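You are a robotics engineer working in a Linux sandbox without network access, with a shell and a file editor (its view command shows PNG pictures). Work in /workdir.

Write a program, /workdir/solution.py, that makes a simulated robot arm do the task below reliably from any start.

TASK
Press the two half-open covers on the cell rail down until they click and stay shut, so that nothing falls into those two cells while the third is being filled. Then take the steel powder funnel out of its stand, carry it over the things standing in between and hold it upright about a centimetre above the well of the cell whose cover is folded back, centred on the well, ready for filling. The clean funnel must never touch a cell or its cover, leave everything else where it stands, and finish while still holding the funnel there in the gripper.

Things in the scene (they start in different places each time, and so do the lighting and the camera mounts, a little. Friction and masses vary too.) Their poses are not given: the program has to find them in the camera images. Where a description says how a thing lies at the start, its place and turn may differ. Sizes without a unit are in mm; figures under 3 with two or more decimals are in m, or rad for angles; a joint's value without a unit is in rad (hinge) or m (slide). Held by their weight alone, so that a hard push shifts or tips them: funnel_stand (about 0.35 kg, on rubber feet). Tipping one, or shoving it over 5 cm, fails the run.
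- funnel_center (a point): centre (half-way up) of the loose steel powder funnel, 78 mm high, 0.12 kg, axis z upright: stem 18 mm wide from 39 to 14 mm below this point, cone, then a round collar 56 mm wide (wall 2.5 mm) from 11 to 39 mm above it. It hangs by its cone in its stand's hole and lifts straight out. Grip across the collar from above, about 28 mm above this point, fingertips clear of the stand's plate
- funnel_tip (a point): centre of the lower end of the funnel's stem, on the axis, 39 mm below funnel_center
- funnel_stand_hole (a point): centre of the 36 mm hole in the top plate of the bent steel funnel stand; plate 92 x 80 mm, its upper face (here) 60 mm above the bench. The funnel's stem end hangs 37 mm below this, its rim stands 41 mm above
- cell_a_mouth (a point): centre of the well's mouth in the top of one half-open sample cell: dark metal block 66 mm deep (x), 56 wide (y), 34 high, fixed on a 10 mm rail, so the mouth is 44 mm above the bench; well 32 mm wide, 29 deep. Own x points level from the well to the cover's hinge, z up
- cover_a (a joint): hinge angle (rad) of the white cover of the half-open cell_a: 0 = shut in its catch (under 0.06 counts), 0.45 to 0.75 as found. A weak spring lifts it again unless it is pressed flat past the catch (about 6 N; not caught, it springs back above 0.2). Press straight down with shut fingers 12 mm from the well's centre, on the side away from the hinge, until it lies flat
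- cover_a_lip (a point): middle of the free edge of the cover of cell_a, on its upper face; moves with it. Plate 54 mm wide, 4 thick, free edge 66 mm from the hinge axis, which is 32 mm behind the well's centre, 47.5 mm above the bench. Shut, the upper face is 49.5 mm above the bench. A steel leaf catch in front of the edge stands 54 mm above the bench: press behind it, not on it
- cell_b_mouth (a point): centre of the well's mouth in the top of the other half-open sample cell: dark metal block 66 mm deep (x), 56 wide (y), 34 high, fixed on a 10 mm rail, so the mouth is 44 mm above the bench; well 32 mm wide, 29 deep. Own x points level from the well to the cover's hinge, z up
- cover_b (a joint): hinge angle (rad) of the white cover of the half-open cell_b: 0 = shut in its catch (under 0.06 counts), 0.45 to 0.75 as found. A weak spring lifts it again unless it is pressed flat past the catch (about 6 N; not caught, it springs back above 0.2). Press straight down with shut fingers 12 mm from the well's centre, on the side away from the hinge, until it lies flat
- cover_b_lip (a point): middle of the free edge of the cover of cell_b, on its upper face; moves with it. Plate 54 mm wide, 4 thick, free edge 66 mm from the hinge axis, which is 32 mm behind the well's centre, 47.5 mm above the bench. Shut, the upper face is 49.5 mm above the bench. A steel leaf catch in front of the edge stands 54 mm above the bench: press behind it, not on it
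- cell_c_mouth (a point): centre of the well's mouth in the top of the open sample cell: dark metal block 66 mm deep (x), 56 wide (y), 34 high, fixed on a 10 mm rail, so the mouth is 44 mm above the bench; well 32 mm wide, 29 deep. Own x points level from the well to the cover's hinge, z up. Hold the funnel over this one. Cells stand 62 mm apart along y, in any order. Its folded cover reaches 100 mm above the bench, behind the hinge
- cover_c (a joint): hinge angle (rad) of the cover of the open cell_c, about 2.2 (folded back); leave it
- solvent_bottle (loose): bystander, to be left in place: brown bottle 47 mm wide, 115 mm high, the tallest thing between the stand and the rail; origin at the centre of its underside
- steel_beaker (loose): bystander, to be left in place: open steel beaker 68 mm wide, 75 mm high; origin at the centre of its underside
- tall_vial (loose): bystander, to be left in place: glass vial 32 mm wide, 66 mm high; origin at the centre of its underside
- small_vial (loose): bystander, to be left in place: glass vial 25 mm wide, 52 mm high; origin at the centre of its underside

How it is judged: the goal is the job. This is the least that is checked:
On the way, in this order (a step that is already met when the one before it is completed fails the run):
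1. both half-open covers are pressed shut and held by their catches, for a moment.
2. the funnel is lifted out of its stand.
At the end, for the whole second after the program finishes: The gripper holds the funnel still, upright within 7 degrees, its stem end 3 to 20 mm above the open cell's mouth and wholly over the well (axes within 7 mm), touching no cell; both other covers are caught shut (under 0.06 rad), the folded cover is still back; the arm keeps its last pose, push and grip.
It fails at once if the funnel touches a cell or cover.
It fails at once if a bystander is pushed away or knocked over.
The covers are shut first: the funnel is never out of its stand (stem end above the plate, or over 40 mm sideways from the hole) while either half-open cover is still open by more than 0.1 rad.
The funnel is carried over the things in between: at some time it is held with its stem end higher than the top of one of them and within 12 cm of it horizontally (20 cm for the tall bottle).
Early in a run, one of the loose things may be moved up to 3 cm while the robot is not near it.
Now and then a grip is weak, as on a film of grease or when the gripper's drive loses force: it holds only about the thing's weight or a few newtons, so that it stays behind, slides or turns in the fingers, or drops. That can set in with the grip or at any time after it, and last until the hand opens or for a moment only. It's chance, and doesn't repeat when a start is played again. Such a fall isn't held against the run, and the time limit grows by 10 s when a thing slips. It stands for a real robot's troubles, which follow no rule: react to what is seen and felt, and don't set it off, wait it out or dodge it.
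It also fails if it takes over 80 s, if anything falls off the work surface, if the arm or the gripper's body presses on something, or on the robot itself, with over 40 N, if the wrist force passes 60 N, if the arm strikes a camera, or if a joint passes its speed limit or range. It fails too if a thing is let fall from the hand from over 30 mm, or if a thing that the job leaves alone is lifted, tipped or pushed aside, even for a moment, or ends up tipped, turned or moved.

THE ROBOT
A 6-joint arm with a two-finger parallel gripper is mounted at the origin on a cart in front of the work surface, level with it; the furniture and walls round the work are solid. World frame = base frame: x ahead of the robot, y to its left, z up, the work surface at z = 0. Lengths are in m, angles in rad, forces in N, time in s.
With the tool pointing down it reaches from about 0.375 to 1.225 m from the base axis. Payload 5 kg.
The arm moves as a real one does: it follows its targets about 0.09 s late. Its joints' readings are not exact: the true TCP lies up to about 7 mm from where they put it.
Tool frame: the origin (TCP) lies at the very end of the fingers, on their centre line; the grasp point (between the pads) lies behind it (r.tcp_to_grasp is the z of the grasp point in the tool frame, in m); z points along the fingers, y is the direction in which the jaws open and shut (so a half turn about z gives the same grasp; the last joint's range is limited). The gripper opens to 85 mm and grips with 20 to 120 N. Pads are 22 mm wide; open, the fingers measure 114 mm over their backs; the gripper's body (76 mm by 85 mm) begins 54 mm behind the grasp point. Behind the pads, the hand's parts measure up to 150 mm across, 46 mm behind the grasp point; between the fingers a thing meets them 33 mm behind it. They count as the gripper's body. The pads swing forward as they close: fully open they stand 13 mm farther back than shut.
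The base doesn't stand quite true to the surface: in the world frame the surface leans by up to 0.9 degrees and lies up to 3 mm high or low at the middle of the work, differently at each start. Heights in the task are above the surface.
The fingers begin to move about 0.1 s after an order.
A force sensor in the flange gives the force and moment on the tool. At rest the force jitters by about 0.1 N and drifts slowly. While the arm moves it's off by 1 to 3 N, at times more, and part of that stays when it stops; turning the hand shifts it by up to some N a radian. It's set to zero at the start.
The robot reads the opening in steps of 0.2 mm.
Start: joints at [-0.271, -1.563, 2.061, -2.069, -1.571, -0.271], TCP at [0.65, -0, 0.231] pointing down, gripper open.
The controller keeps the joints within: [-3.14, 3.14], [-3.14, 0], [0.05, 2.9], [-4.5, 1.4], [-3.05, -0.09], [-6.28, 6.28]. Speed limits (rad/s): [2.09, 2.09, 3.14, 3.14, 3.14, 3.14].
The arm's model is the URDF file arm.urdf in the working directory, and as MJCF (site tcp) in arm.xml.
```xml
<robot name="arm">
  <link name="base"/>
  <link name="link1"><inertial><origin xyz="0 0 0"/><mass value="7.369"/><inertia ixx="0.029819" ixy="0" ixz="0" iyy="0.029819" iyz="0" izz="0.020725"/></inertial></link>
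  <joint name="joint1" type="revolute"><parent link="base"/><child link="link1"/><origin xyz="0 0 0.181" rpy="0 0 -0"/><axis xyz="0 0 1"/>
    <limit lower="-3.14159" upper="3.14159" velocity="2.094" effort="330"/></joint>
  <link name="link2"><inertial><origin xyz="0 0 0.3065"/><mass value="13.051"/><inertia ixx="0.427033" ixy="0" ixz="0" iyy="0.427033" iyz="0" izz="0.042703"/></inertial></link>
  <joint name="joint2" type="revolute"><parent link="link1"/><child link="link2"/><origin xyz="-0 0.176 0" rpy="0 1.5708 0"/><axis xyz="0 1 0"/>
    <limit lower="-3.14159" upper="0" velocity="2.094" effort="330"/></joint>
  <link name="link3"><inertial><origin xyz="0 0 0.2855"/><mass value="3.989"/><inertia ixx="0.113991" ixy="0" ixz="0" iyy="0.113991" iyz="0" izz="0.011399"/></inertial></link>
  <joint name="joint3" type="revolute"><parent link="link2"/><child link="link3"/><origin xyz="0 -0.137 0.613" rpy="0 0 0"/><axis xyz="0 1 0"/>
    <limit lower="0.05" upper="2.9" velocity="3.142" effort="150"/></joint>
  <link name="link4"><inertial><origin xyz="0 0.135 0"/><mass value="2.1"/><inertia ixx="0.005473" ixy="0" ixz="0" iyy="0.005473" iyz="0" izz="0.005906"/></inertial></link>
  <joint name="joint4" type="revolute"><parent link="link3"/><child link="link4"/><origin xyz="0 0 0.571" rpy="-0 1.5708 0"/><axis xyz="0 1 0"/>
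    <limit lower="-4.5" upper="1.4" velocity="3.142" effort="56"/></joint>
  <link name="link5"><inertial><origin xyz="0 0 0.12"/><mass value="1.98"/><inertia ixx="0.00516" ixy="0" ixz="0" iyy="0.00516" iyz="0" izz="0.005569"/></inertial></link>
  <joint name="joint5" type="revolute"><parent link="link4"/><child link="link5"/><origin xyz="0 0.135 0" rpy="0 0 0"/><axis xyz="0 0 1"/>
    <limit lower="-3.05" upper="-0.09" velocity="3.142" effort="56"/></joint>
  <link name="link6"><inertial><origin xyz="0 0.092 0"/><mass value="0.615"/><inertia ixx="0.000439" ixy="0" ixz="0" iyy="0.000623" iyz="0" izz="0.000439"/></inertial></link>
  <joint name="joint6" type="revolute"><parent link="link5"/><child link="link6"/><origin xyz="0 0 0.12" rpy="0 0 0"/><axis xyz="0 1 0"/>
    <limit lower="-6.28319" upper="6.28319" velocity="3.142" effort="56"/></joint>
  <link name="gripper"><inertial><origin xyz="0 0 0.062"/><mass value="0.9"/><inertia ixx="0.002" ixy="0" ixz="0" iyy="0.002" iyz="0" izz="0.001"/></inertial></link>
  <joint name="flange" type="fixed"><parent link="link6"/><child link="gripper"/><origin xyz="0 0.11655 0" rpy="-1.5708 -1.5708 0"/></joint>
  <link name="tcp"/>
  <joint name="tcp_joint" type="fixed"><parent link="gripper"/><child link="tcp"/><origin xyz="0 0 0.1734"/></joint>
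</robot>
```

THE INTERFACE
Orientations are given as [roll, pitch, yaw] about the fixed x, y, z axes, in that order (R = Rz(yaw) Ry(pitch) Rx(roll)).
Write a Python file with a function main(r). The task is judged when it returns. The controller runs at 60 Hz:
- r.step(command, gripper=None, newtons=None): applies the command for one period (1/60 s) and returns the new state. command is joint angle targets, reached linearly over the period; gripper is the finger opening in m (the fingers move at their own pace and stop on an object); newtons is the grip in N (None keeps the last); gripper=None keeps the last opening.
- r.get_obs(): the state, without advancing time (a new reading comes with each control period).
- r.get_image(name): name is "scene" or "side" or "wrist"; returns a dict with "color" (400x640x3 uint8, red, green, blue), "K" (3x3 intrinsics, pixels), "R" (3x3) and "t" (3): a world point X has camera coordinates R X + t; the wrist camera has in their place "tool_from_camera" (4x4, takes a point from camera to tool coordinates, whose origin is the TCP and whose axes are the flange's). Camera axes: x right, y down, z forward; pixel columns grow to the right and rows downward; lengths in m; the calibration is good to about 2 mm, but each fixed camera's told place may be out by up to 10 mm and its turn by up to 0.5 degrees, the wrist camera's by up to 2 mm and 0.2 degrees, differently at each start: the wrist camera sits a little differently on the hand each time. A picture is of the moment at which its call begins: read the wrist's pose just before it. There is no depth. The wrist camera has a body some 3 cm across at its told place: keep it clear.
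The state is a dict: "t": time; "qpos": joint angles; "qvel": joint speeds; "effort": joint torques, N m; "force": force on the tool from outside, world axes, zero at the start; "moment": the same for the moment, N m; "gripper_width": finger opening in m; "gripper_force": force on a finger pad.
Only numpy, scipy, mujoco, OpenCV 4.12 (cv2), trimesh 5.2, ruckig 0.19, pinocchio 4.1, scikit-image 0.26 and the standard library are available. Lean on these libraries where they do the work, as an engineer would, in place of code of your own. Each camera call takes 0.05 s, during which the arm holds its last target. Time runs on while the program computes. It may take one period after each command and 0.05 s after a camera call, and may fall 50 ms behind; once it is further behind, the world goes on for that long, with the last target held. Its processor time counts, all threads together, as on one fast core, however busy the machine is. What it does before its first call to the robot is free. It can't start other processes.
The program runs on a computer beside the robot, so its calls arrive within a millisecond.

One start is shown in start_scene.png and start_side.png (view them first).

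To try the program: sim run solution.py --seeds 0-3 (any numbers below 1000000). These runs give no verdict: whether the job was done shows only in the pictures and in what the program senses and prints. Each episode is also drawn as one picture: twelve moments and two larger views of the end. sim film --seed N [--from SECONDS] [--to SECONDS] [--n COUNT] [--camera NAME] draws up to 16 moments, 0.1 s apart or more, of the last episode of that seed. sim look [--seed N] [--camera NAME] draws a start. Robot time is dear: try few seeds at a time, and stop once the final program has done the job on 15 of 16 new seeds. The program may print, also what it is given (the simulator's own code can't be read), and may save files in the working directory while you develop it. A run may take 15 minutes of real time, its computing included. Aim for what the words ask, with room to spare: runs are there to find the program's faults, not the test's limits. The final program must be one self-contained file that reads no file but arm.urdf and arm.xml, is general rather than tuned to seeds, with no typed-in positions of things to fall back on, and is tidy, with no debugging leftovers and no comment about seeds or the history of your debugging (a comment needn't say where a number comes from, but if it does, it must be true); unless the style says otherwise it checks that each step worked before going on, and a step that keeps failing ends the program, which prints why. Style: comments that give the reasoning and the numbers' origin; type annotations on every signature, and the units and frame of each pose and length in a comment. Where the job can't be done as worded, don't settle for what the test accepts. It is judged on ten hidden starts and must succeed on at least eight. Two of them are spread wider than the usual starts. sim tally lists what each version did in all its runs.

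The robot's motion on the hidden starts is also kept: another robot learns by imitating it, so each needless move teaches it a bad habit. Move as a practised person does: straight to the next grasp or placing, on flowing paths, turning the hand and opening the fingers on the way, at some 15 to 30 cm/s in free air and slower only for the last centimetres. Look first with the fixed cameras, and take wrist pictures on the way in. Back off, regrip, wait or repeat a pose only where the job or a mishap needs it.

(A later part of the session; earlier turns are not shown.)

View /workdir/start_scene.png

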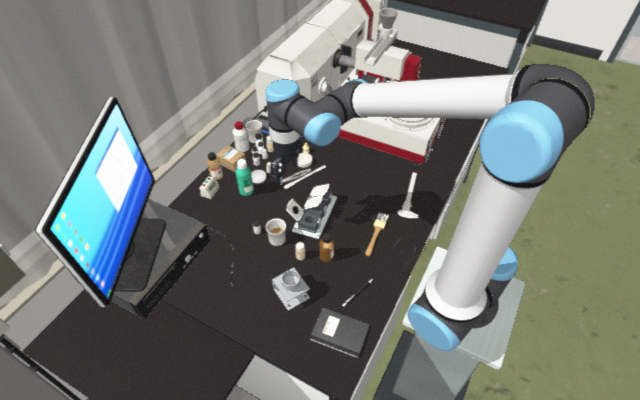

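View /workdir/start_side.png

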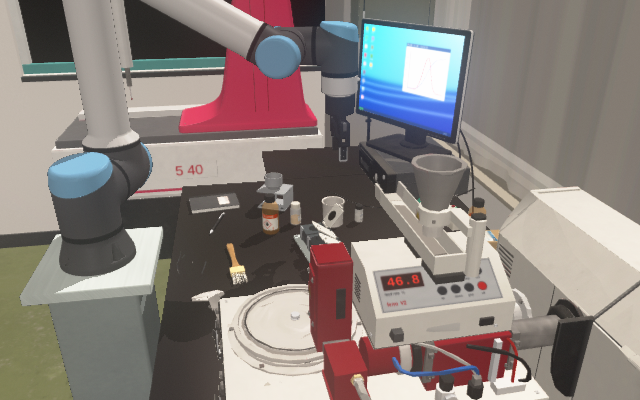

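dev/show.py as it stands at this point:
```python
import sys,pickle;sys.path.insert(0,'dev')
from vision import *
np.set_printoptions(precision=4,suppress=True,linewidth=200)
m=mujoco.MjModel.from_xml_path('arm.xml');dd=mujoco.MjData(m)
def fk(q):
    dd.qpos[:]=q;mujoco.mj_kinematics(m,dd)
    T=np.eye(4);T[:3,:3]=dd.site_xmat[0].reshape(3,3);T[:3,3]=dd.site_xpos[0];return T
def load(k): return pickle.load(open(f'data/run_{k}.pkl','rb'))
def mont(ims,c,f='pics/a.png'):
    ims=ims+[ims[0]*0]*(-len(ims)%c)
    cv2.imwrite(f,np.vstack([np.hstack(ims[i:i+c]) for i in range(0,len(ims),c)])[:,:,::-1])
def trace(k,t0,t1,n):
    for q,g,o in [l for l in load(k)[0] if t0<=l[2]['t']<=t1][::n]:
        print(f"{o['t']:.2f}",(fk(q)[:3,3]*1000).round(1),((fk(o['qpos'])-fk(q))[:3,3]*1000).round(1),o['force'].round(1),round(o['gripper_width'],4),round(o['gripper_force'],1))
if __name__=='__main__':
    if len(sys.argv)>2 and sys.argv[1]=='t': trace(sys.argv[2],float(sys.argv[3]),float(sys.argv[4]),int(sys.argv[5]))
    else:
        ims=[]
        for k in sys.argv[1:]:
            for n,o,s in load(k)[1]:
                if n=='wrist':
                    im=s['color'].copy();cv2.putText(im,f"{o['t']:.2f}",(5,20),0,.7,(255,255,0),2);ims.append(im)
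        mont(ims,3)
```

```bash
cd /workdir; cat > solution.py <<'E'
"""Shut the two half-open cell covers, then hold the powder funnel over the open cell's well.

The scene camera finds things to a centimetre or two, which is enough to start towards them.
Everything fine is measured by the wrist camera as the hand arrives, so the error of the joint
readings is the same in the measurement and in the move and drops out. All measuring is done by
fitting outlines of the things' known shapes to the pictures.

Lengths are in m, angles in rad, forces in N. "World" is the base frame as the joint readings
give it. Sizes are from the task's description unless marked "measured" (in wrist pictures or
with the force sensor).
"""
from __future__ import annotations

from typing import Any, Callable, NamedTuple, Sequence

import cv2
import mujoco
import numpy as np
import ruckig

Array = np.ndarray
cv2.setNumThreads(1)  # all threads' time counts, so more of them gain nothing

# Cell frame: origin on the bench under the well, x towards the hinge, z up.
CELL_PITCH = 0.062
MOUTH_Z = 0.044
SHUT_Z = 0.0495                          # upper face of a shut cover
HINGE = np.array([0.032, 0.0, 0.0475])
PRESS_X = -0.012
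HALF_OPEN, FOLDED = 0.6, 2.2             # cover angles; half open is 0.45 to 0.75
# Funnel frame: origin at the centre of the rim, z along the axis, away from the stem.
COLLAR_RADIUS, COLLAR_WALL, COLLAR_HEIGHT = 0.028, 0.0025, 0.028
FUNNEL_HEIGHT = 0.078
RIM_Z = 0.101                            # rim above the bench while the funnel is in its stand
BOTTLE_RADIUS, BOTTLE_HEIGHT = 0.0235, 0.115

# The grasp point goes 11 mm under the rim. It is 18.7 mm behind the TCP with the fingers shut
# and about 3 mm more at the collar's width, because the pads swing back as they open.
GRIP_DEPTH = 0.011 + 0.0187 + 0.003      # TCP under the rim
GRIP_NEWTONS = 60.0
OPEN, SQUEEZE = 0.085, 0.04              # finger orders: clear of the collar, and well inside it
HOVER = 0.0115                           # stem end over the mouth: the middle of 3 to 20 mm
# 35 mm over the bottle covers the heights' errors, or a funnel that has slid to the fingertips.
SAFE_Z = BOTTLE_HEIGHT + 0.035           # world height of whatever is lowest while travelling
TRAVEL_SPEED, LIFT_SPEED = 0.27, 0.2     # m/s
TRIES = 3                                # of any one step
PERIOD = 1 / 60                          # s
LAG = 0.09                               # s by which the arm follows its targets


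class Failure(Exception):
    """A step that cannot be made to work; the message says why."""


# ------------------------------------------------------------------------------------ shapes

class Solid(NamedTuple):
    """A convex piece of a thing, drawn in one flat tone."""
    corners: Array  # (n, 3), m, world
    tone: float     # 0 black to 1 white; only the sign of a difference matters
    layer: int      # seen from above, higher layers hide lower ones


Model = Callable[[Array], list[Solid]]  # from a pose vector to the pieces in the world
WHITE, GREY, DARK, BLACK = 1.0, 0.45, 0.2, 0.0
BENCH_TONE = 0.1


def rot_x(angle: float) -> Array:
    return cv2.Rodrigues(np.array([angle, 0.0, 0.0]))[0]


def rot_y(angle: float) -> Array:
    return cv2.Rodrigues(np.array([0.0, angle, 0.0]))[0]


def rot_z(angle: float) -> Array:
    return cv2.Rodrigues(np.array([0.0, 0.0, angle]))[0]


def box(low: Sequence[float], high: Sequence[float]) -> Array:
    """Corners of a box between two opposite ones (m, the part's own frame)."""
    return np.array([[x, y, z] for x in (low[0], high[0]) for y in (low[1], high[1])
                     for z in (low[2], high[2])])


def rings(*levels: tuple[float, float]) -> Array:
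    """Points on circles about z, each given as (radius, height) (m, the part's own frame)."""
    turn = np.linspace(0, 2 * np.pi, 32, endpoint=False)
    return np.vstack([np.column_stack([radius * np.cos(turn), radius * np.sin(turn), np.full(32, z)])
                      for radius, z in levels])


RAIL_PLATE = box((-0.0495, -0.1025, 0), (0.0495, 0.1025, 0.01))  # middle cell's frame; measured
BLOCK = box((-0.033, -0.028, 0.01), (0.033, 0.028, MOUTH_Z))
WELL = rings((0.016, MOUTH_Z))
# A shut cover about its hinge (measured): plate, lip, knuckle, and the black seal underneath.
COVER = (box((-0.063, -0.0265, -0.002), (-0.0045, 0.0265, 0.002)),
         box((-0.067, -0.0135, -0.001), (-0.06, 0.0135, 0.002)),
         box((-0.005, -0.019, -0.003), (0.003, 0.019, 0.003)))
SEAL = rings((0.015, -0.003)) - [HINGE[0], 0, 0]
# The stand about the bench point under its hole (the hole's place measured): foot, back, top.
STAND = (box((-0.043, -0.04, 0.002), (0.049, 0.04, 0.005)),
         box((0.046, -0.04, 0.002), (0.049, 0.04, 0.06)),
         box((-0.043, -0.04, 0.057), (0.049, 0.04, 0.06)))
COLLAR = rings((COLLAR_RADIUS, 0), (COLLAR_RADIUS, -COLLAR_HEIGHT))
RIM_OUTSIDE, RIM_INSIDE = rings((COLLAR_RADIUS, 0)), rings((COLLAR_RADIUS - COLLAR_WALL, 0))
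BOTTLE = rings((BOTTLE_RADIUS, 0), (BOTTLE_RADIUS, 0.07), (0.012, 0.09))  # glass without the cap


def rail_model(rail: Array) -> list[Solid]:
    """rail: x, y, z (m, world) of the middle cell's frame, its yaw, the three covers' angles."""
    turn, origin = rot_z(rail[3]).T, rail[:3]
    solids = [Solid(RAIL_PLATE @ turn + origin, WHITE, 0)]
    for slot, angle in enumerate(rail[4:]):
        cell = origin + (slot - 1) * CELL_PITCH * turn[1]
        swing, hinge = rot_y(angle).T @ turn, cell + HINGE @ turn
        solids.append(Solid(BLOCK @ turn + cell, DARK, 1))
        solids += [Solid(part @ swing + hinge, WHITE, 3) for part in COVER]
        if angle > np.pi / 2:
            solids += [Solid(WELL + cell, BLACK, 2), Solid(SEAL @ swing + hinge, BLACK, 4)]
    return solids


def cell_point(rail: Array, slot: int, x: float, z: float) -> Array:
    """The world point (m) at x, z in the frame of the cell in a slot (0 to 2, along its y)."""
    return rail[:3] + rot_z(rail[3]) @ [x, (slot - 1) * CELL_PITCH, z]


def stand_model(stand: Array) -> list[Solid]:
    """stand: x, y, z (m, world) of the bench under the hole, and yaw. With the funnel in it."""
    turn = rot_z(stand[3]).T
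    solids = [Solid(part @ turn + stand[:3], WHITE, i) for i, part in enumerate(STAND)]
    return solids + [Solid(COLLAR + stand[:3] + [0, 0, RIM_Z], WHITE, 3)]


def funnel_turn(funnel: Array) -> Array:
    """funnel: x, y, z (m) of the rim's centre, and its tilts about x and y. Returns its axes."""
    return rot_y(funnel[4]) @ rot_x(funnel[3])


def rim_model(funnel: Array) -> list[Solid]:
    """The rim faces the light and the camera, so it shows as a ring paler than the walls."""
    turn = funnel_turn(funnel).T
    return [Solid(RIM_OUTSIDE @ turn + funnel[:3], WHITE, 0),
            Solid(RIM_INSIDE @ turn + funnel[:3], GREY, 1)]


def bottle_model(foot: Array) -> list[Solid]:
    """foot: centre of the underside (m, world)."""
    return [Solid(BOTTLE + foot, WHITE, 0)]


# ------------------------------------------------------------------------------------ vision

class View(NamedTuple):
    """A picture and the camera that took it."""
    colour: Array      # (400, 640, 3)
    grey: Array        # (400, 640), float32
    projection: Array  # (3, 4), world (m) to pixels
    eye: Array         # the camera's place, m, world

    def project(self, points: Array) -> Array:
        """World points (n, 3), m, to pixels (n, 2)."""
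        rays = points @ self.projection[:, :3].T + self.projection[:, 3]
        return rays[:, :2] / rays[:, 2:]


def make_view(shot: dict[str, Array], tool: Array) -> View:
    """tool: (4, 4) pose of the TCP in the world at the moment of the picture."""
    if "tool_from_camera" in shot:
        from_world = np.linalg.inv(tool @ shot["tool_from_camera"])[:3]
    else:
        from_world = np.column_stack([shot["R"], shot["t"]])
    grey = cv2.cvtColor(shot["color"], cv2.COLOR_RGB2GRAY).astype(np.float32)
    return View(shot["color"], grey, shot["K"] @ from_world, -from_world[:, :3].T @ from_world[:, 3])


def back_to_front(solids: list[Solid], view: View) -> list[int]:
    """Painting order: by layer, and within one the farthest first."""
    return sorted(range(len(solids)),
                  key=lambda i: (solids[i].layer, -np.linalg.norm(solids[i].corners[0] - view.eye)))


def paint(solids: list[Solid], view: View, shape: tuple[int, int]) -> Array:
    """For each pixel, 1 + the index of the solid seen there, or 0."""
    ids = np.zeros(shape, np.uint8)
    for i in back_to_front(solids, view):
        eighths = np.round(view.project(solids[i].corners) * 8).astype(np.int32)
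        cv2.fillConvexPoly(ids, cv2.convexHull(eighths), i + 1, cv2.LINE_8, 3)
    return ids


def search(view: View, feature: Array, model: Model, guesses: list[Array], reach: float,
           cell: float, count: int = 1) -> list[tuple[float, Array]]:
    """Slide poses that share one place up to `reach` (m) in world x and y, in steps of `cell` (m).

    The score is the mean of `feature` on the pale pieces less that on the dark ones and on a
    12 mm margin. The picture is first redrawn on the level plane through the thing's middle,
    where sliding the thing only shifts its image. Returns the best `count` separate places.
    """
    corners = np.vstack([solid.corners for solid in model(guesses[0])])
    centre = np.append(guesses[0][:2], (corners[:, 2].min() + corners[:, 2].max()) / 2)
    size = round((np.linalg.norm(corners - centre, axis=1).max() + 0.02) / cell)
    slide = round(reach / cell)

    def grid_to_pixels(half: int) -> Array:
        x, y = centre[:2] - half * cell
        return view.projection @ [[cell, 0, x], [0, cell, y], [0, 0, centre[2]], [0, 0, 1]]

    flat = cv2.warpPerspective(feature, grid_to_pixels(size + slide), (2 * (size + slide) + 1,) * 2,
                               flags=cv2.INTER_LINEAR | cv2.WARP_INVERSE_MAP,
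                               borderMode=cv2.BORDER_REPLICATE)
    on_grid = view._replace(projection=np.linalg.solve(grid_to_pixels(size), view.projection))
    margin = np.ones((2 * round(0.012 / cell) + 1,) * 2, np.uint8)
    scores = []
    for guess in guesses:
        solids = model(guess)
        ids = paint(solids, on_grid, (2 * size + 1,) * 2)
        pale = np.array([False] + [solid.tone == WHITE for solid in solids])[ids]
        dark = (cv2.dilate(ids, margin) > 0) & ~pale
        kernel = (pale / pale.sum() - dark / dark.sum()).astype(np.float32)
        scores.append(cv2.matchTemplate(flat, kernel, cv2.TM_CCORR))
    best, found = np.max(scores, axis=0), []
    for _ in range(count):
        _, score, _, (column, row) = cv2.minMaxLoc(best)
        pose = guesses[np.argmax([s[row, column] for s in scores])].copy()
        pose[:2] += (np.array([column, row]) - slide) * cell
        found.append((score, pose))
        cv2.circle(best, (column, row), size // 2, -1.0, cv2.FILLED)
    return found


class Outline(NamedTuple):
    """Points on the visible edges of a model, each a share of the way between two corners."""
    start: Array
    end: Array
    share: Array
    normal: Array  # (n, 2) in the picture, towards the paler side

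    def pixels(self, view: View, solids: list[Solid]) -> Array:
        corners = view.project(np.vstack([solid.corners for solid in solids]))
        return corners[self.start] + self.share[:, None] * (corners[self.end] - corners[self.start])


def outline(view: View, solids: list[Solid], spacing: float) -> Outline:
    """Sample, every `spacing` pixels, the edges that are in sight and have a change of tone."""
    corners = view.project(np.vstack([solid.corners for solid in solids]))
    firsts = np.cumsum([0] + [len(solid.corners) for solid in solids])
    hulls = [first + cv2.convexHull(corners[first:last].astype(np.float32), returnPoints=False).ravel()
             for first, last in zip(firsts, firsts[1:])]
    start, end = np.concatenate(hulls), np.concatenate([np.roll(hull, -1) for hull in hulls])
    length = np.linalg.norm(corners[end] - corners[start], axis=1)
    along = np.arange(spacing / 2, length.sum() - 1, spacing)
    edge = np.searchsorted(np.cumsum(length), along)
    start, end, share = start[edge], end[edge], 1 - (np.cumsum(length)[edge] - along) / length[edge]
    run = corners[end] - corners[start]
    at = corners[start] + share[:, None] * run
    outward = np.column_stack([run[:, 1], -run[:, 0]]) / length[edge, None]

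    ids, last = paint(solids, view, view.grey.shape), np.array(view.grey.shape[::-1]) - 1
    inside, outside = (ids[tuple(np.clip(at + step * outward, 0, last).round().astype(int).T[::-1])]
                       for step in (-1.0, 2.0))
    owner = np.searchsorted(firsts, start, side="right")
    nearness = np.append(-1, np.argsort(back_to_front(solids, view)))
    tone = np.array([BENCH_TONE] + [solid.tone for solid in solids])
    change = tone[outside] - tone[owner]
    keep = (np.all((at > 4) & (at < last - 4), axis=1) & (inside == owner)
            & (nearness[outside] < nearness[owner]) & (np.abs(change) > 0.15))
    return Outline(start[keep], end[keep], share[keep], (outward * np.sign(change)[:, None])[keep])


def find_edges(view: View, at: Array, normal: Array, reach: int) -> tuple[Array, Array]:
    """Pixels along each normal to the best dark-to-pale step, and whether there is one."""
    offsets = np.arange(-reach - 2, reach + 3)
    samples = (at[:, None] + offsets[:, None] * normal[:, None]).astype(np.float32)
    profile = cv2.remap(view.grey, samples, None, cv2.INTER_LINEAR, borderMode=cv2.BORDER_REPLICATE)
    slope = profile[:, 2:] - profile[:, :-2]
    before, here, after = slope[:, :-2], slope[:, 1:-1], slope[:, 2:]
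    peak = (here >= before) & (here >= after) & (here > 7)  # grey levels: above the pixel noise
    # Strength saturates, so that a near, faint edge can beat a far, glaring one.
    merit = peak * np.tanh(here / 30) * (1 - 0.5 * (offsets[2:-2] / (reach + 1)) ** 2)
    best = np.arange(len(at)), merit.argmax(axis=1)
    fraction = 0.5 * (after - before)[best] / np.maximum((2 * here - before - after)[best], 1e-3)
    return offsets[2:-2][best[1]] + np.clip(fraction, -0.5, 0.5), peak[best]


def fit(view: View, model: Model, guess: Array, doubt: Sequence[float], reaches: Sequence[int],
        spacing: float) -> tuple[float, Array]:
    """Move a pose until the model's outline lies on the picture's edges (robust Gauss-Newton).

    doubt: how far out each number of `guess` may be (0 keeps it). reaches: how far edges are
    sought in each round, in pixels. Returns the share of the outline that found an edge within
    a pixel, and the pose.
    """
    pose, free = guess.copy(), np.flatnonzero(doubt)
    stiffness = 4 / np.asarray(doubt)[free] ** 2
    for reach in reaches:
        solids = model(pose)
        line = outline(view, solids, spacing)
        if len(line.start) < 20:
            return 0.0, pose
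        at = line.pixels(view, solids)
        shift, seen = find_edges(view, at, line.normal, reach)
        jacobian = np.column_stack([
            np.sum((line.pixels(view, model(pose + nudge)) - at) * line.normal, axis=1) / 1e-4
            for nudge in 1e-4 * np.eye(len(pose))[free]])
        step = np.zeros(len(free))
        for scale in np.geomspace(reach, max(0.5, reach / 6), 5):
            weighted = jacobian.T * seen / (1 + ((shift - jacobian @ step) / scale) ** 2) ** 2
            step = np.linalg.solve(weighted @ jacobian + np.diag(stiffness),
                                   weighted @ shift + stiffness * (guess - pose)[free])
        pose[free] += step
    return float(np.mean(seen & (np.abs(shift - jacobian @ step) < 1.0))), pose


def paleness(view: View) -> Array:
    """0 on the dark bench and on coloured things, 1 on steel and white, even in shadow."""
    least = view.colour.min(axis=2).astype(np.float32)
    return np.clip((least - float(np.percentile(least[::4, ::4], 25)) - 25) / 50, 0, 1)


def brownness(view: View) -> Array:
    """1 on dark amber glass; wood and cardboard are paler and less saturated."""
    red, green, blue = cv2.split(view.colour.astype(np.float32))
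    amber = (green > 0.5 * red) & (green < 0.9 * red) & (red < 150)
    return np.clip(((red - blue) / (red + 10) - 0.25) / 0.2, 0, 1) * amber


# The bench in front of the robot (m, world), in tiles small enough to be seen from one direction.
TILE = 0.3
TILES = [(x, y, 0.0) for x in (0.5, 0.8) for y in (-0.45, -0.15, 0.15, 0.45)]
YAWS = np.linspace(-np.pi, np.pi, 24, endpoint=False)


def scan_bench(view: View, feature: Array, model: Model, variants: Sequence[Sequence[float]],
               count: int) -> list[tuple[float, Array]]:
    """The best places on the whole bench; `variants` are the pose's numbers after x, y, z."""
    found = [hit for tile in TILES for hit in
             search(view, feature, model, [np.array([*tile, *v]) for v in variants], TILE / 2, 0.005, 2)]
    return sorted(found, key=lambda hit: -hit[0])[:count]


def best_fit(view: View, model: Model, candidates: list[tuple[float, Array]],
             doubt: Sequence[float]) -> tuple[float, Array]:
    """Clutter can match a thing's pale area or its edges, but hardly both: rank by the product."""
    fits = [fit(view, model, pose, doubt, (4, 3, 2), 1.5) for _, pose in candidates]
    return max(((area * edges, pose) for (area, _), (edges, pose) in zip(candidates, fits)),
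               key=lambda hit: hit[0])


def spot_rail(scene: View) -> Array | None:
    """The rail's pose (see rail_model) from the scene camera."""
    variants = [(yaw, *np.roll([FOLDED, HALF_OPEN, HALF_OPEN], slot)) for yaw in YAWS for slot in range(3)]
    score, rail = best_fit(scene, rail_model, scan_bench(scene, paleness(scene), rail_model, variants, 8),
                           (0.02, 0.02, 0, 0.3, 0.1, 0.1, 0.1))
    return rail if score > 0.2 else None


def spot_stand(scene: View, rail: Array) -> Array | None:
    """The stand's pose (see stand_model) from the scene camera."""
    feature = paleness(scene) * (paint(rail_model(rail), scene, scene.grey.shape) == 0)
    score, stand = best_fit(scene, stand_model, scan_bench(scene, feature, stand_model, YAWS[:, None], 8),
                            (0.02, 0.02, 0, 0.3))
    return stand if score > 0.25 else None


def spot_bottle(scene: View) -> Array:
    """The bottle's foot (m, world) from the scene camera."""
    return scan_bench(scene, brownness(scene), bottle_model, [()], 1)[0][1]


def measure_rail(wrist: View, rail: Array) -> Array | None:
    """The rail's pose from the wrist camera, given one that is good to 3 cm."""
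    _, rail = search(wrist, np.log(wrist.grey + 20), rail_model, [rail], 0.035, 0.002)[0]
    score, rail = fit(wrist, rail_model, rail, (0.02, 0.02, 0.02, 0.1, 0.1, 0.1, 0.1), (10, 6, 4, 2), 4)
    return rail if score > 0.45 else None


def cover_angle(wrist: View, rail: Array, slot: int) -> float:
    """The angle, 0 to 0.8, at which the long sides of a cover lie on the strongest edges."""
    angles = np.arange(0, 0.81, 0.04)
    along = np.linspace(-0.06, -0.025, 15)
    # Each side is sampled 0.7 mm within and without: cover, then what lies beside it.
    sides = np.array([[x, side * y, 0.001] for y in (0.0258, 0.0272) for side in (-1, 1) for x in along])
    hinge = cell_point(rail, slot, HINGE[0], HINGE[2])
    pixels = np.array([wrist.project(sides @ (rot_z(rail[3]) @ rot_y(a)).T + hinge) for a in angles])
    within, without = np.hsplit(cv2.remap(wrist.grey, pixels.astype(np.float32), None, cv2.INTER_LINEAR), 2)
    return float(angles[np.tanh((within - without) / 40).mean(axis=1).argmax()])


def measure_rim(wrist: View, guesses: list[Array], reach: float) -> Array | None:
    """The funnel's pose (see funnel_turn; world), sought up to `reach` (m) sideways of guesses."""
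    # A saturating high-pass keeps the rim equally strong in glare and in the hand's shadow.
    ridges = np.tanh((wrist.grey - cv2.blur(wrist.grey, (17, 17))) / 6)
    _, funnel = max((search(wrist, ridges, rim_model, [guess], reach, 0.001)[0] for guess in guesses),
                    key=lambda hit: hit[0])
    score, funnel = fit(wrist, rim_model, funnel, (0.01, 0.01, 0.01, 0.1, 0.1), (5, 3, 3, 2), 2)
    return funnel if score > 0.4 else None


# ------------------------------------------------------------------------------------ motion

class Axes:
    """Jerk-limited motion of a few coordinates, which can be re-aimed at any moment."""

    def __init__(self, position: Sequence[float], acceleration: Sequence[float]) -> None:
        self.generator = ruckig.Ruckig(len(position), PERIOD)
        self.state = ruckig.InputParameter(len(position))
        self.output = ruckig.OutputParameter(len(position))
        self.state.synchronization = ruckig.Synchronization.Phase
        self.state.current_position = list(position)
        self.state.max_acceleration = list(acceleration)
        self.state.max_jerk = [10 * a for a in acceleration]
        self.aim(position, acceleration)

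    def aim(self, goal: Sequence[float], speed: Sequence[float], end_speed: float = 0.0) -> None:
        self.state.target_position = list(goal)
        self.state.target_velocity = [end_speed] * len(goal)
        self.state.max_velocity = list(speed)

    def advance(self) -> Array:
        self.generator.update(self.state, self.output)
        self.output.pass_to_input(self.state)
        return self.position

    @property
    def position(self) -> Array:
        return np.array(self.state.current_position)

    @property
    def left(self) -> Array:
        return np.array(self.state.target_position) - self.position


def hand_turn(yaw: float, pitch: float) -> Array:
    """The tool's axes in the world: pointing down, then pitched about the jaws' axis, then yawed."""
    return rot_z(yaw) @ rot_y(pitch) @ np.diag([1.0, -1.0, -1.0])


class Arm:
    """Level and vertical motion are aimed separately, so that overlapping them rounds the corners."""

    def __init__(self, robot: Any) -> None:
        self.robot = robot
        self.model = mujoco.MjModel.from_xml_path("arm.xml")
        self.data = mujoco.MjData(self.model)
        self.obs = robot.get_obs()
        self.joints = np.array(self.obs["qpos"])
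        tool = self.tool()
        # Under a tenth of g, so that moving adds little to the load on the grip.
        self.level = Axes([*tool[:2, 3], np.arctan2(tool[1, 0], tool[0, 0]), 0.0], [0.7, 0.7, 4.0, 3.0])
        self.vertical = Axes([tool[2, 3]], [0.8])
        self.opening, self.newtons = OPEN, GRIP_NEWTONS

    def pose_at(self, joints: Array) -> Array:
        """(4, 4) pose of the TCP in the world."""
        self.data.qpos[:] = joints
        mujoco.mj_kinematics(self.model, self.data)
        pose = np.eye(4)
        pose[:3, :3], pose[:3, 3] = self.data.site_xmat[0].reshape(3, 3), self.data.site_xpos[0]
        return pose

    def tool(self) -> Array:
        """(4, 4) pose of the TCP in the world, by the latest joint readings."""
        return self.pose_at(self.obs["qpos"])

    @property
    def z(self) -> float:
        """Ordered height of the TCP (m, world)."""
        return self.vertical.position[0]

    @property
    def yaw(self) -> float:
        return self.level.position[2]

    @property
    def distance(self) -> float:
        """Level way left to go (m); a turn counts as the way it takes the fingers' backs."""
        return float(np.linalg.norm(self.level.left * [1, 1, 0.06, 0.06]))

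    def head_for(self, place: Array, yaw: float, pitch: float = 0.0) -> None:
        """Aim the TCP at a place's world x and y (m), in a straight line."""
        way = np.abs(place[:2] - self.level.position[:2]) + 1e-6
        speed = TRAVEL_SPEED * np.maximum(way / np.linalg.norm(way), 0.3)
        self.level.aim([*place[:2], yaw, pitch], [*speed, 1.5, 1.0])

    def height(self, z: float, speed: float = LIFT_SPEED, end_speed: float = 0.0) -> None:
        """Aim the TCP at a world height (m); speeds in m/s."""
        self.vertical.aim([z], [speed], end_speed)

    def step(self) -> None:
        """One control period; two Newton steps from the last targets solve the kinematics."""
        x, y, yaw, pitch = self.level.advance()
        place, turn = np.array([x, y, *self.vertical.advance()]), hand_turn(yaw, pitch)
        jacobian = np.zeros((6, 6))
        for _ in range(2):
            pose = self.pose_at(self.joints)
            mujoco.mj_comPos(self.model, self.data)
            mujoco.mj_jacSite(self.model, self.data, jacobian[:3], jacobian[3:], 0)
            error = np.append(place - pose[:3, 3], cv2.Rodrigues(turn @ pose[:3, :3].T)[0])
            self.joints = self.joints + np.linalg.solve(jacobian.T @ jacobian + 1e-5 * np.eye(6),
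                                                        jacobian.T @ error)
        self.obs = self.robot.step(self.joints, self.opening, self.newtons)

    def run(self, until: Callable[[], bool], seconds: float = 8.0) -> bool:
        """Move on until a condition holds; False if it has not within the time."""
        for _ in range(round(seconds / PERIOD)):
            if until():
                return True
            self.step()
        return False

    def arrived(self) -> bool:
        return self.distance < 2e-4 and abs(self.vertical.left[0]) < 2e-4

    def look(self, camera: str) -> View:
        """Take a picture. The arm's targets stand still meanwhile, so this is for slow moments."""
        self.obs = self.robot.get_obs()
        return make_view(self.robot.get_image(camera), self.tool())


# ------------------------------------------------------------------------------------ the job

def clear_yaw(place: Array, bottle: Array, wanted: float) -> float:
    """The hand's yaw nearest to `wanted` that keeps the knuckles off the bottle (m, world).

    Only the bottle stands as high as the knuckles, which span 150 mm along the jaws' axis: a
    line 110 mm long with 20 mm round it. 25 mm more allow for the scene camera's error.
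    """
    def gap(yaw: float) -> float:
        across, along, _ = rot_z(yaw).T @ (bottle - place)
        return min(np.hypot(across, max(abs(along) - 0.055, 0)) - 0.02 - BOTTLE_RADIUS, 0.025)

    return max(wanted + np.array(sorted(np.linspace(-np.pi / 2, np.pi / 2, 19), key=abs)), key=gap)


class Job:
    def __init__(self, robot: Any) -> None:
        self.arm = Arm(robot)
        for _ in range(TRIES):
            scene = self.arm.look("scene")
            rail = spot_rail(scene)
            stand = None if rail is None else spot_stand(scene, rail)
            if stand is not None:
                break
        else:
            raise Failure(f"the scene camera does not show the {'rail' if rail is None else 'funnel stand'}")
        self.rail = rail                                 # see rail_model
        self.seat = stand[:3] + [0, 0, RIM_Z]            # the funnel's rim in the stand, m, world
        self.bottle = spot_bottle(scene)                 # m, world
        self.open_slot = int(np.argmax(rail[4:]))

    # ---- covers

    def press_point(self, slot: int) -> Array:
        """Where the fingertips rest on a shut cover (m, world)."""
        return cell_point(self.rail, slot, PRESS_X, SHUT_Z)

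    def head_for_cover(self, slot: int) -> None:
        """The hand lines up with the cell, taking whichever half turn is nearer."""
        wanted = self.arm.yaw + (self.rail[3] - self.arm.yaw + np.pi / 2) % np.pi - np.pi / 2
        place = self.press_point(slot)
        self.arm.head_for(place, clear_yaw(place, self.bottle, wanted))

    def approach_rail(self, slot: int) -> None:
        """Come in over a cover, shutting the fingers, and measure the rail on arrival."""
        arm = self.arm
        arm.opening = 0.0
        self.head_for_cover(slot)
        # Sink evenly to the safe height over the way, which takes 0.4 s more than at full speed.
        arm.height(SAFE_Z - 0.01, (arm.z - SAFE_Z) / (arm.distance / TRAVEL_SPEED + 0.4))
        arm.run(lambda: arm.distance < 0.008 and arm.obs["gripper_width"] < 0.03)
        for _ in range(TRIES):
            rail = measure_rail(arm.look("wrist"), self.rail)
            if rail is not None:
                self.rail = rail
                return
            arm.run(arm.arrived)
        raise Failure("the wrist camera does not show the rail where the scene camera did")

    def press(self, slot: int) -> bool:
        """Press a cover down and start back up; True if it was felt to lie flat.

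        Measured: the catch meets the cover 6 mm before it is flat and takes up to 25 N to pass,
        so force alone cannot tell the catch from the block. The block is what resists again
        4 mm or more below the first touch.
        """
        arm, flat, creep = self.arm, self.press_point(slot)[2], 0.014  # creep in m/s
        self.head_for_cover(slot)
        arm.run(lambda: arm.distance < 0.015)
        rest = arm.obs["force"][2]
        arm.height(flat + 0.01, 0.12, -creep)
        arm.run(lambda: arm.z < flat + 0.0102 or arm.obs["force"][2] - rest > 15)
        arm.height(flat - 0.006, creep)
        touch, is_flat = None, False  # touch: world height (m) at which the catch was first felt
        while not arm.arrived():
            push, z = arm.obs["force"][2] - rest, arm.tool()[2, 3]
            if touch is None and push > 5:
                touch = z
            is_flat = touch is not None and z < touch - 0.004 and push > 9
            if is_flat or push > 34:  # with the friction's share, 34 N is well inside the wrist's 60
                is_flat = z < flat + 0.004
                break
            arm.step()
        arm.height(flat + 0.062)  # a half-open cover's lip stands up to 47 mm above a shut one
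        return is_flat

    def shut_covers(self) -> None:
        arm = self.arm
        # The cover nearer the stand comes last, as it lies on the way there.
        slots = sorted({0, 1, 2} - {self.open_slot},
                       key=lambda slot: -np.linalg.norm(self.press_point(slot) - self.seat))
        self.approach_rail(slots[0])
        pending = slots
        for _ in range(TRIES):
            felt_flat = {}
            for slot in pending:
                arm.run(lambda: arm.z > self.rail[2] + 0.09)
                felt_flat[slot] = self.press(slot)
            # Check at the top of the rise, where the way to the funnel begins.
            arm.height(SAFE_Z)
            arm.run(lambda: arm.z > SAFE_Z - 0.025)
            self.head_for_funnel()
            arm.run(lambda: arm.z > SAFE_Z - 0.004)
            wrist = arm.look("wrist")
            self.rail[4:][slots] = 0.0
            # A cover that is not caught springs back above 0.2 rad.
            pending = [slot for slot in slots
                       if not felt_flat.get(slot, True) or cover_angle(wrist, self.rail, slot) > 0.18]
            if not pending:
                return
        raise Failure("a cover does not stay shut")

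    # ---- funnel

    def head_for_funnel(self) -> None:
        self.arm.head_for(self.seat, clear_yaw(self.seat, self.bottle, self.arm.yaw))

    def find_funnel(self) -> Array:
        """Come in over the stand, opening the fingers; returns the rim's centre (m, world)."""
        arm = self.arm
        arm.opening = OPEN
        for _ in range(TRIES):
            self.head_for_funnel()
            arm.run(lambda: arm.distance < 0.03 and arm.obs["gripper_width"] > 0.075)
            arm.height(SAFE_Z - 0.015, 0.05)
            arm.run(lambda: arm.distance < 0.008)
            # The stand may have been moved 30 mm, and the scene camera may be 20 mm out.
            guesses = [np.array([*self.seat[:2], RIM_Z + dz, 0, 0]) for dz in (-0.008, 0, 0.008)]
            funnel = measure_rim(arm.look("wrist"), guesses, 0.05)
            if funnel is not None:
                return funnel[:3]
            arm.run(arm.arrived)
        raise Failure("the funnel is not to be seen in its stand")

    def gripped(self) -> bool:
        """The fingers stand at the collar's width."""
        return abs(self.arm.obs["gripper_width"] - 2 * COLLAR_RADIUS) < 0.005

    def firm(self) -> bool:
        return self.gripped() and self.arm.obs["gripper_force"] > GRIP_NEWTONS / 2

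    def grasp(self) -> None:
        arm = self.arm
        self.seat = self.find_funnel()
        arm.head_for(self.seat, arm.level.state.target_position[2])
        # The open fingers have 14 mm to either side of the collar.
        arm.run(lambda: arm.distance < 0.012)
        arm.height(self.seat[2] - GRIP_DEPTH, 0.15)
        for _ in range(TRIES):
            # The fingers need 0.3 s to reach the collar, by when the hand has come to rest.
            arm.run(lambda: arm.distance < 0.001 and abs(arm.vertical.left[0]) < 0.003)
            arm.opening = SQUEEZE
            if arm.run(self.firm, 0.7) and not arm.run(lambda: not self.firm(), 0.1):
                return
            arm.opening = OPEN
            arm.run(lambda: arm.obs["gripper_width"] > 0.075, 1.0)
        raise Failure("the fingers get no firm grip on the collar")

    def in_hand(self, wrist: View, last: Array) -> Array | None:
        """The held funnel's pose (see funnel_turn) in the frame `hand_frame`, from its last one."""
        frame = self.hand_frame()
        local = wrist._replace(projection=wrist.projection @ frame,
                               eye=frame[:3, :3].T @ (wrist.eye - frame[:3, 3]))
        # Between the pads it can only slide down or sideways, and turn about the jaws' axis.
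        guesses = [last + [0, 0, -slide, 0, 0] for slide in (0, 0.005, 0.01, 0.016, 0.022)]
        return measure_rim(local, guesses, 0.012)

    def hand_frame(self) -> Array:
        """(4, 4), world: the tool frame turned over, so that an upright funnel has no tilt in it."""
        return self.arm.tool() @ np.diag([1.0, -1.0, -1.0, 1.0])

    def tcp_for(self, tip: Array, held: Array) -> Array:
        """Where the TCP (m, world) puts the stem end at `tip`, with the hand pitched to hold it upright."""
        stem = held[:3] - FUNNEL_HEIGHT * funnel_turn(held)[:, 2]
        return tip - rot_z(self.arm.yaw) @ rot_y(-held[4]) @ stem

    def carry(self) -> None:
        arm = self.arm
        held = np.array([0, 0, GRIP_DEPTH, 0, 0])
        top = SAFE_Z + FUNNEL_HEIGHT - GRIP_DEPTH
        arm.height(top)
        arm.run(lambda: arm.z > top - 0.025)
        arm.head_for(cell_point(self.rail, self.open_slot, 0, 0), arm.yaw)
        arm.run(lambda: arm.z > top - 0.004)
        held = self.in_hand(arm.look("wrist"), held)
        print("lift", held)
        arm.run(lambda: arm.distance < 0.03)
        arm.height(top - 0.03, 0.06)
        arm.run(lambda: arm.distance < 0.008)
        wrist = arm.look("wrist")
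        held = self.in_hand(wrist, held)
        score, rail = fit(wrist, rail_model, self.rail, (0.004, 0.004, 0.004, 0.02, 0, 0, 0), (5, 3, 2), 4)
        print("hover", held, score, rail - self.rail)
        if score > 0.4:
            self.rail = rail
        goal = self.tcp_for(cell_point(self.rail, self.open_slot, 0, MOUTH_Z + HOVER), held)
        arm.head_for(goal, arm.yaw, -held[4])
        arm.height(goal[2], 0.15)
        arm.run(arm.arrived)
        arm.run(lambda: False, LAG)
        print("end", self.in_hand(arm.look("wrist"), held), arm.obs["gripper_force"])


def main(r: Any) -> None:
    try:
        job = Job(r)
        job.shut_covers()
        job.grasp()
        job.carry()
    except Failure as failure:
        print(f"Stopped: {failure}.")
E
cat > dev/t6.py <<'E'
import sys,pickle,time,glob;sys.path.insert(0,'.')
import solution as S, numpy as np
from show import load,fk
for k in range(8):
    d=pickle.load(open(f'data/start_{k}.pkl','rb'));v=S.make_view(d['scene'],None);t=time.process_time()
    rail=S.spot_rail(v);t1=time.process_time()
    f=S.paleness(v)*(S.paint(S.rail_model(rail),v,v.grey.shape)==0)
    c=S.scan_bench(v,f,S.stand_model,S.YAWS[:,None],8);r=sorted([(round(a*e,2),p[:2].round(2)) for a,q in c for e,p in [S.fit(v,S.stand_model,q,(.02,.02,0,.3),(4,3,2),1.5)]],key=lambda x:-x[0])
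    print(k,rail,round(t1-t,2),round(time.process_time()-t1,2),r[:4]);print('    ',[(round(a,2),p) for a,p in S.scan_bench(v,S.brownness(v),S.bottle_model,[()],3)])
for k,p in [('213736531',[ 0.476,-0.1016,0.,0.0268,0.5939,0.6368,2.2035]),('213735458',[ 0.5938,-0.1262,0,-0.2185,0.5517,0.6397,2.2175]),('213915846',[ 0.476,-0.1016,0.,0.0268,0.5939,0.6368,2.2035])]:
    W=[(S.make_view(s,fk(o['qpos'])),fk(o['qpos'])) for n,o,s in load(k)[1] if n=='wrist']
    t=time.process_time();rail=S.measure_rail(W[0][0],np.array(p));print(rail,time.process_time()-t)
    print([[S.cover_angle(v,rail,s) for s in (0,1)] for v,_ in W[:7]])
t=time.process_time();print(S.measure_rim(W[7][0],[np.array([.607,.36,.101+z,0,0]) for z in(-.008,0,.008)],.05),time.process_time()-t)
for v,T in W[8:]:
    j=S.Job.__new__(S.Job);j.hand_frame=lambda:T@np.diag([1.,-1,-1,1]);t=time.process_time();print(j.in_hand(v,np.array([0,0,.03,0,0])),time.process_time()-t)
E
python dev/t6.py
```

```text
0 [ 0.4663 -0.1968  0.     -0.3108  0.5645  2.2514  0.682 ] 0.39 0.06 [(0.57, array([0.61, 0.31])), (0.45, array([0.61, 0.31])), (0.29, array([0.42, 0.52])), (0.17, array([0.94, 0.01]))]
     [(0.44, array([0.465, 0.11 , 0.   ])), (0.26, array([0.485, 0.08 , 0.   ])), (0.03, array([ 0.54 , -0.495,  0.   ]))]
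1 [ 0.4761 -0.1016  0.      0.0264  0.5939  0.6355  2.2035] 0.27 0.06 [(0.78, array([0.6 , 0.36])), (0.32, array([0.43, 0.53])), (0.18, array([ 0.4 , -0.59])), (0.16, array([ 0.87, -0.15]))]
     [(0.49, array([0.445, 0.095, 0.   ])), (0.29, array([0.46, 0.06, 0.  ])), (0.1, array([ 0.355, -0.025,  0.   ]))]
2 [ 0.5933 -0.1257  0.     -0.2186  0.5468  0.6374  2.218 ] 0.27 0.06 [(0.8, array([0.53, 0.26])), (0.25, array([0.42, 0.55])), (0.14, array([ 0.72, -0.25])), (0.14, array([0.95, 0.03]))]
     [(0.54, array([0.475, 0.125, 0.   ])), (0.3, array([0.465, 0.16 , 0.   ])), (0.04, array([ 0.35, -0.04,  0.  ]))]
3 [ 0.5123 -0.1578  0.      0.0127  0.6291  2.162   0.5659] 0.38 0.1 [(0.67, array([0.52, 0.19])), (0.18, array([ 0.73, -0.3 ])), (0.17, array([0.43, 0.53])), (0.16, array([ 0.73, -0.3 ]))]
     [(0.51, array([0.52 , 0.055, 0.   ])), (0.28, array([0.54 , 0.025, 0.   ])), (0.15, array([ 0.35 , -0.025,  0.   ]))]
4 [ 0.5196 -0.1652  0.     -0.0085  0.6046  0.6034  2.2702] 0.46 0.1 [(0.72, array([0.54, 0.33])), (0.24, array([0.42, 0.52])), (0.18, array([0.55, 0.3 ])), (0.13, array([ 0.86, -0.16]))]
     [(0.48, array([0.52, 0.08, 0.  ])), (0.22, array([0.535, 0.045, 0.   ])), (0.1, array([ 0.35 , -0.075,  0.   ]))]
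5 [ 0.4758  0.0183  0.     -0.1511  0.649   2.2467  0.544 ] 0.45 0.1 [(0.65, array([0.67, 0.2 ])), (0.54, array([0.67, 0.2 ])), (0.15, array([0.34, 0.3 ])), (0.15, array([ 0.73, -0.3 ]))]
     [(0.47, array([0.535, 0.195, 0.   ])), (0.35, array([0.555, 0.165, 0.   ])), (0.04, array([ 0.35, -0.02,  0.  ]))]
6 [ 0.6424 -0.0584  0.      0.2109  0.5445  2.2593  0.607 ] 0.41 0.06 [(0.8, array([0.52, 0.14])), (0.33, array([0.43, 0.53])), (0.15, array([0.64, 0.15])), (0.15, array([ 0.75, -0.3 ]))]
     [(0.42, array([0.465, 0.045, 0.   ])), (0.23, array([0.48, 0.01, 0.  ])), (0.18, array([0.48, 0.  , 0.  ]))]
7 [ 0.4711 -0.0558  0.     -0.1365  2.2072  0.6496  0.5742] 0.27 0.06 [(0.51, array([0.61, 0.28])), (0.23, array([0.65, 0.27])), (0.15, array([ 0.71, -0.28])), (0.12, array([0.95, 0.01]))]
     [(0.49, array([0.515, 0.105, 0.   ])), (0.36, array([0.535, 0.075, 0.   ])), (0.1, array([ 0.35, -0.02,  0.  ]))]
[ 0.4698 -0.1049  0.002   0.0338  0.5986  0.6608  2.1987] 0.014009856000000376
[[0.56, 0.68], [0.56, 0.68], [0.0, 0.68], [0.08, 0.72], [0.08, 0.04], [0.0, 0.0], [0.0, 0.0]]
[ 0.5993 -0.1427 -0.001  -0.199   0.541   0.6699  2.2311] 0.013297246000000484
[[0.72, 0.68], [0.64, 0.68], [0.04, 0.68], [0.08, 0.76], [0.08, 0.08], [0.0, 0.0], [0.0, 0.0]]
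[ 0.4698 -0.1049  0.0019  0.0338  0.6017  0.6636  2.2001] 0.013640365999999737
[[0.6, 0.68], [0.6, 0.68], [0.0, 0.68], [0.0, 0.68], [0.04, 0.72], [0.0, 0.0], [0.0, 0.0]]
[ 0.5912  0.3625  0.1017 -0.0027  0.014 ] 0.012745096999999816
[ 0.0002 -0.      0.0266  0.0006  0.0119] 0.017698799000000598
[-0.      0.0008  0.0265 -0.0046  0.0078] 0.01719440600000066
[ 0.0005  0.0008  0.0205 -0.0039  0.0107] 0.01688608899999977
[ 0.0004  0.0008  0.0204 -0.0057  0.0114] 0.017164399999999524
[ 0.0004  0.0009  0.0205 -0.007   0.0157] 0.01714827899999971
```

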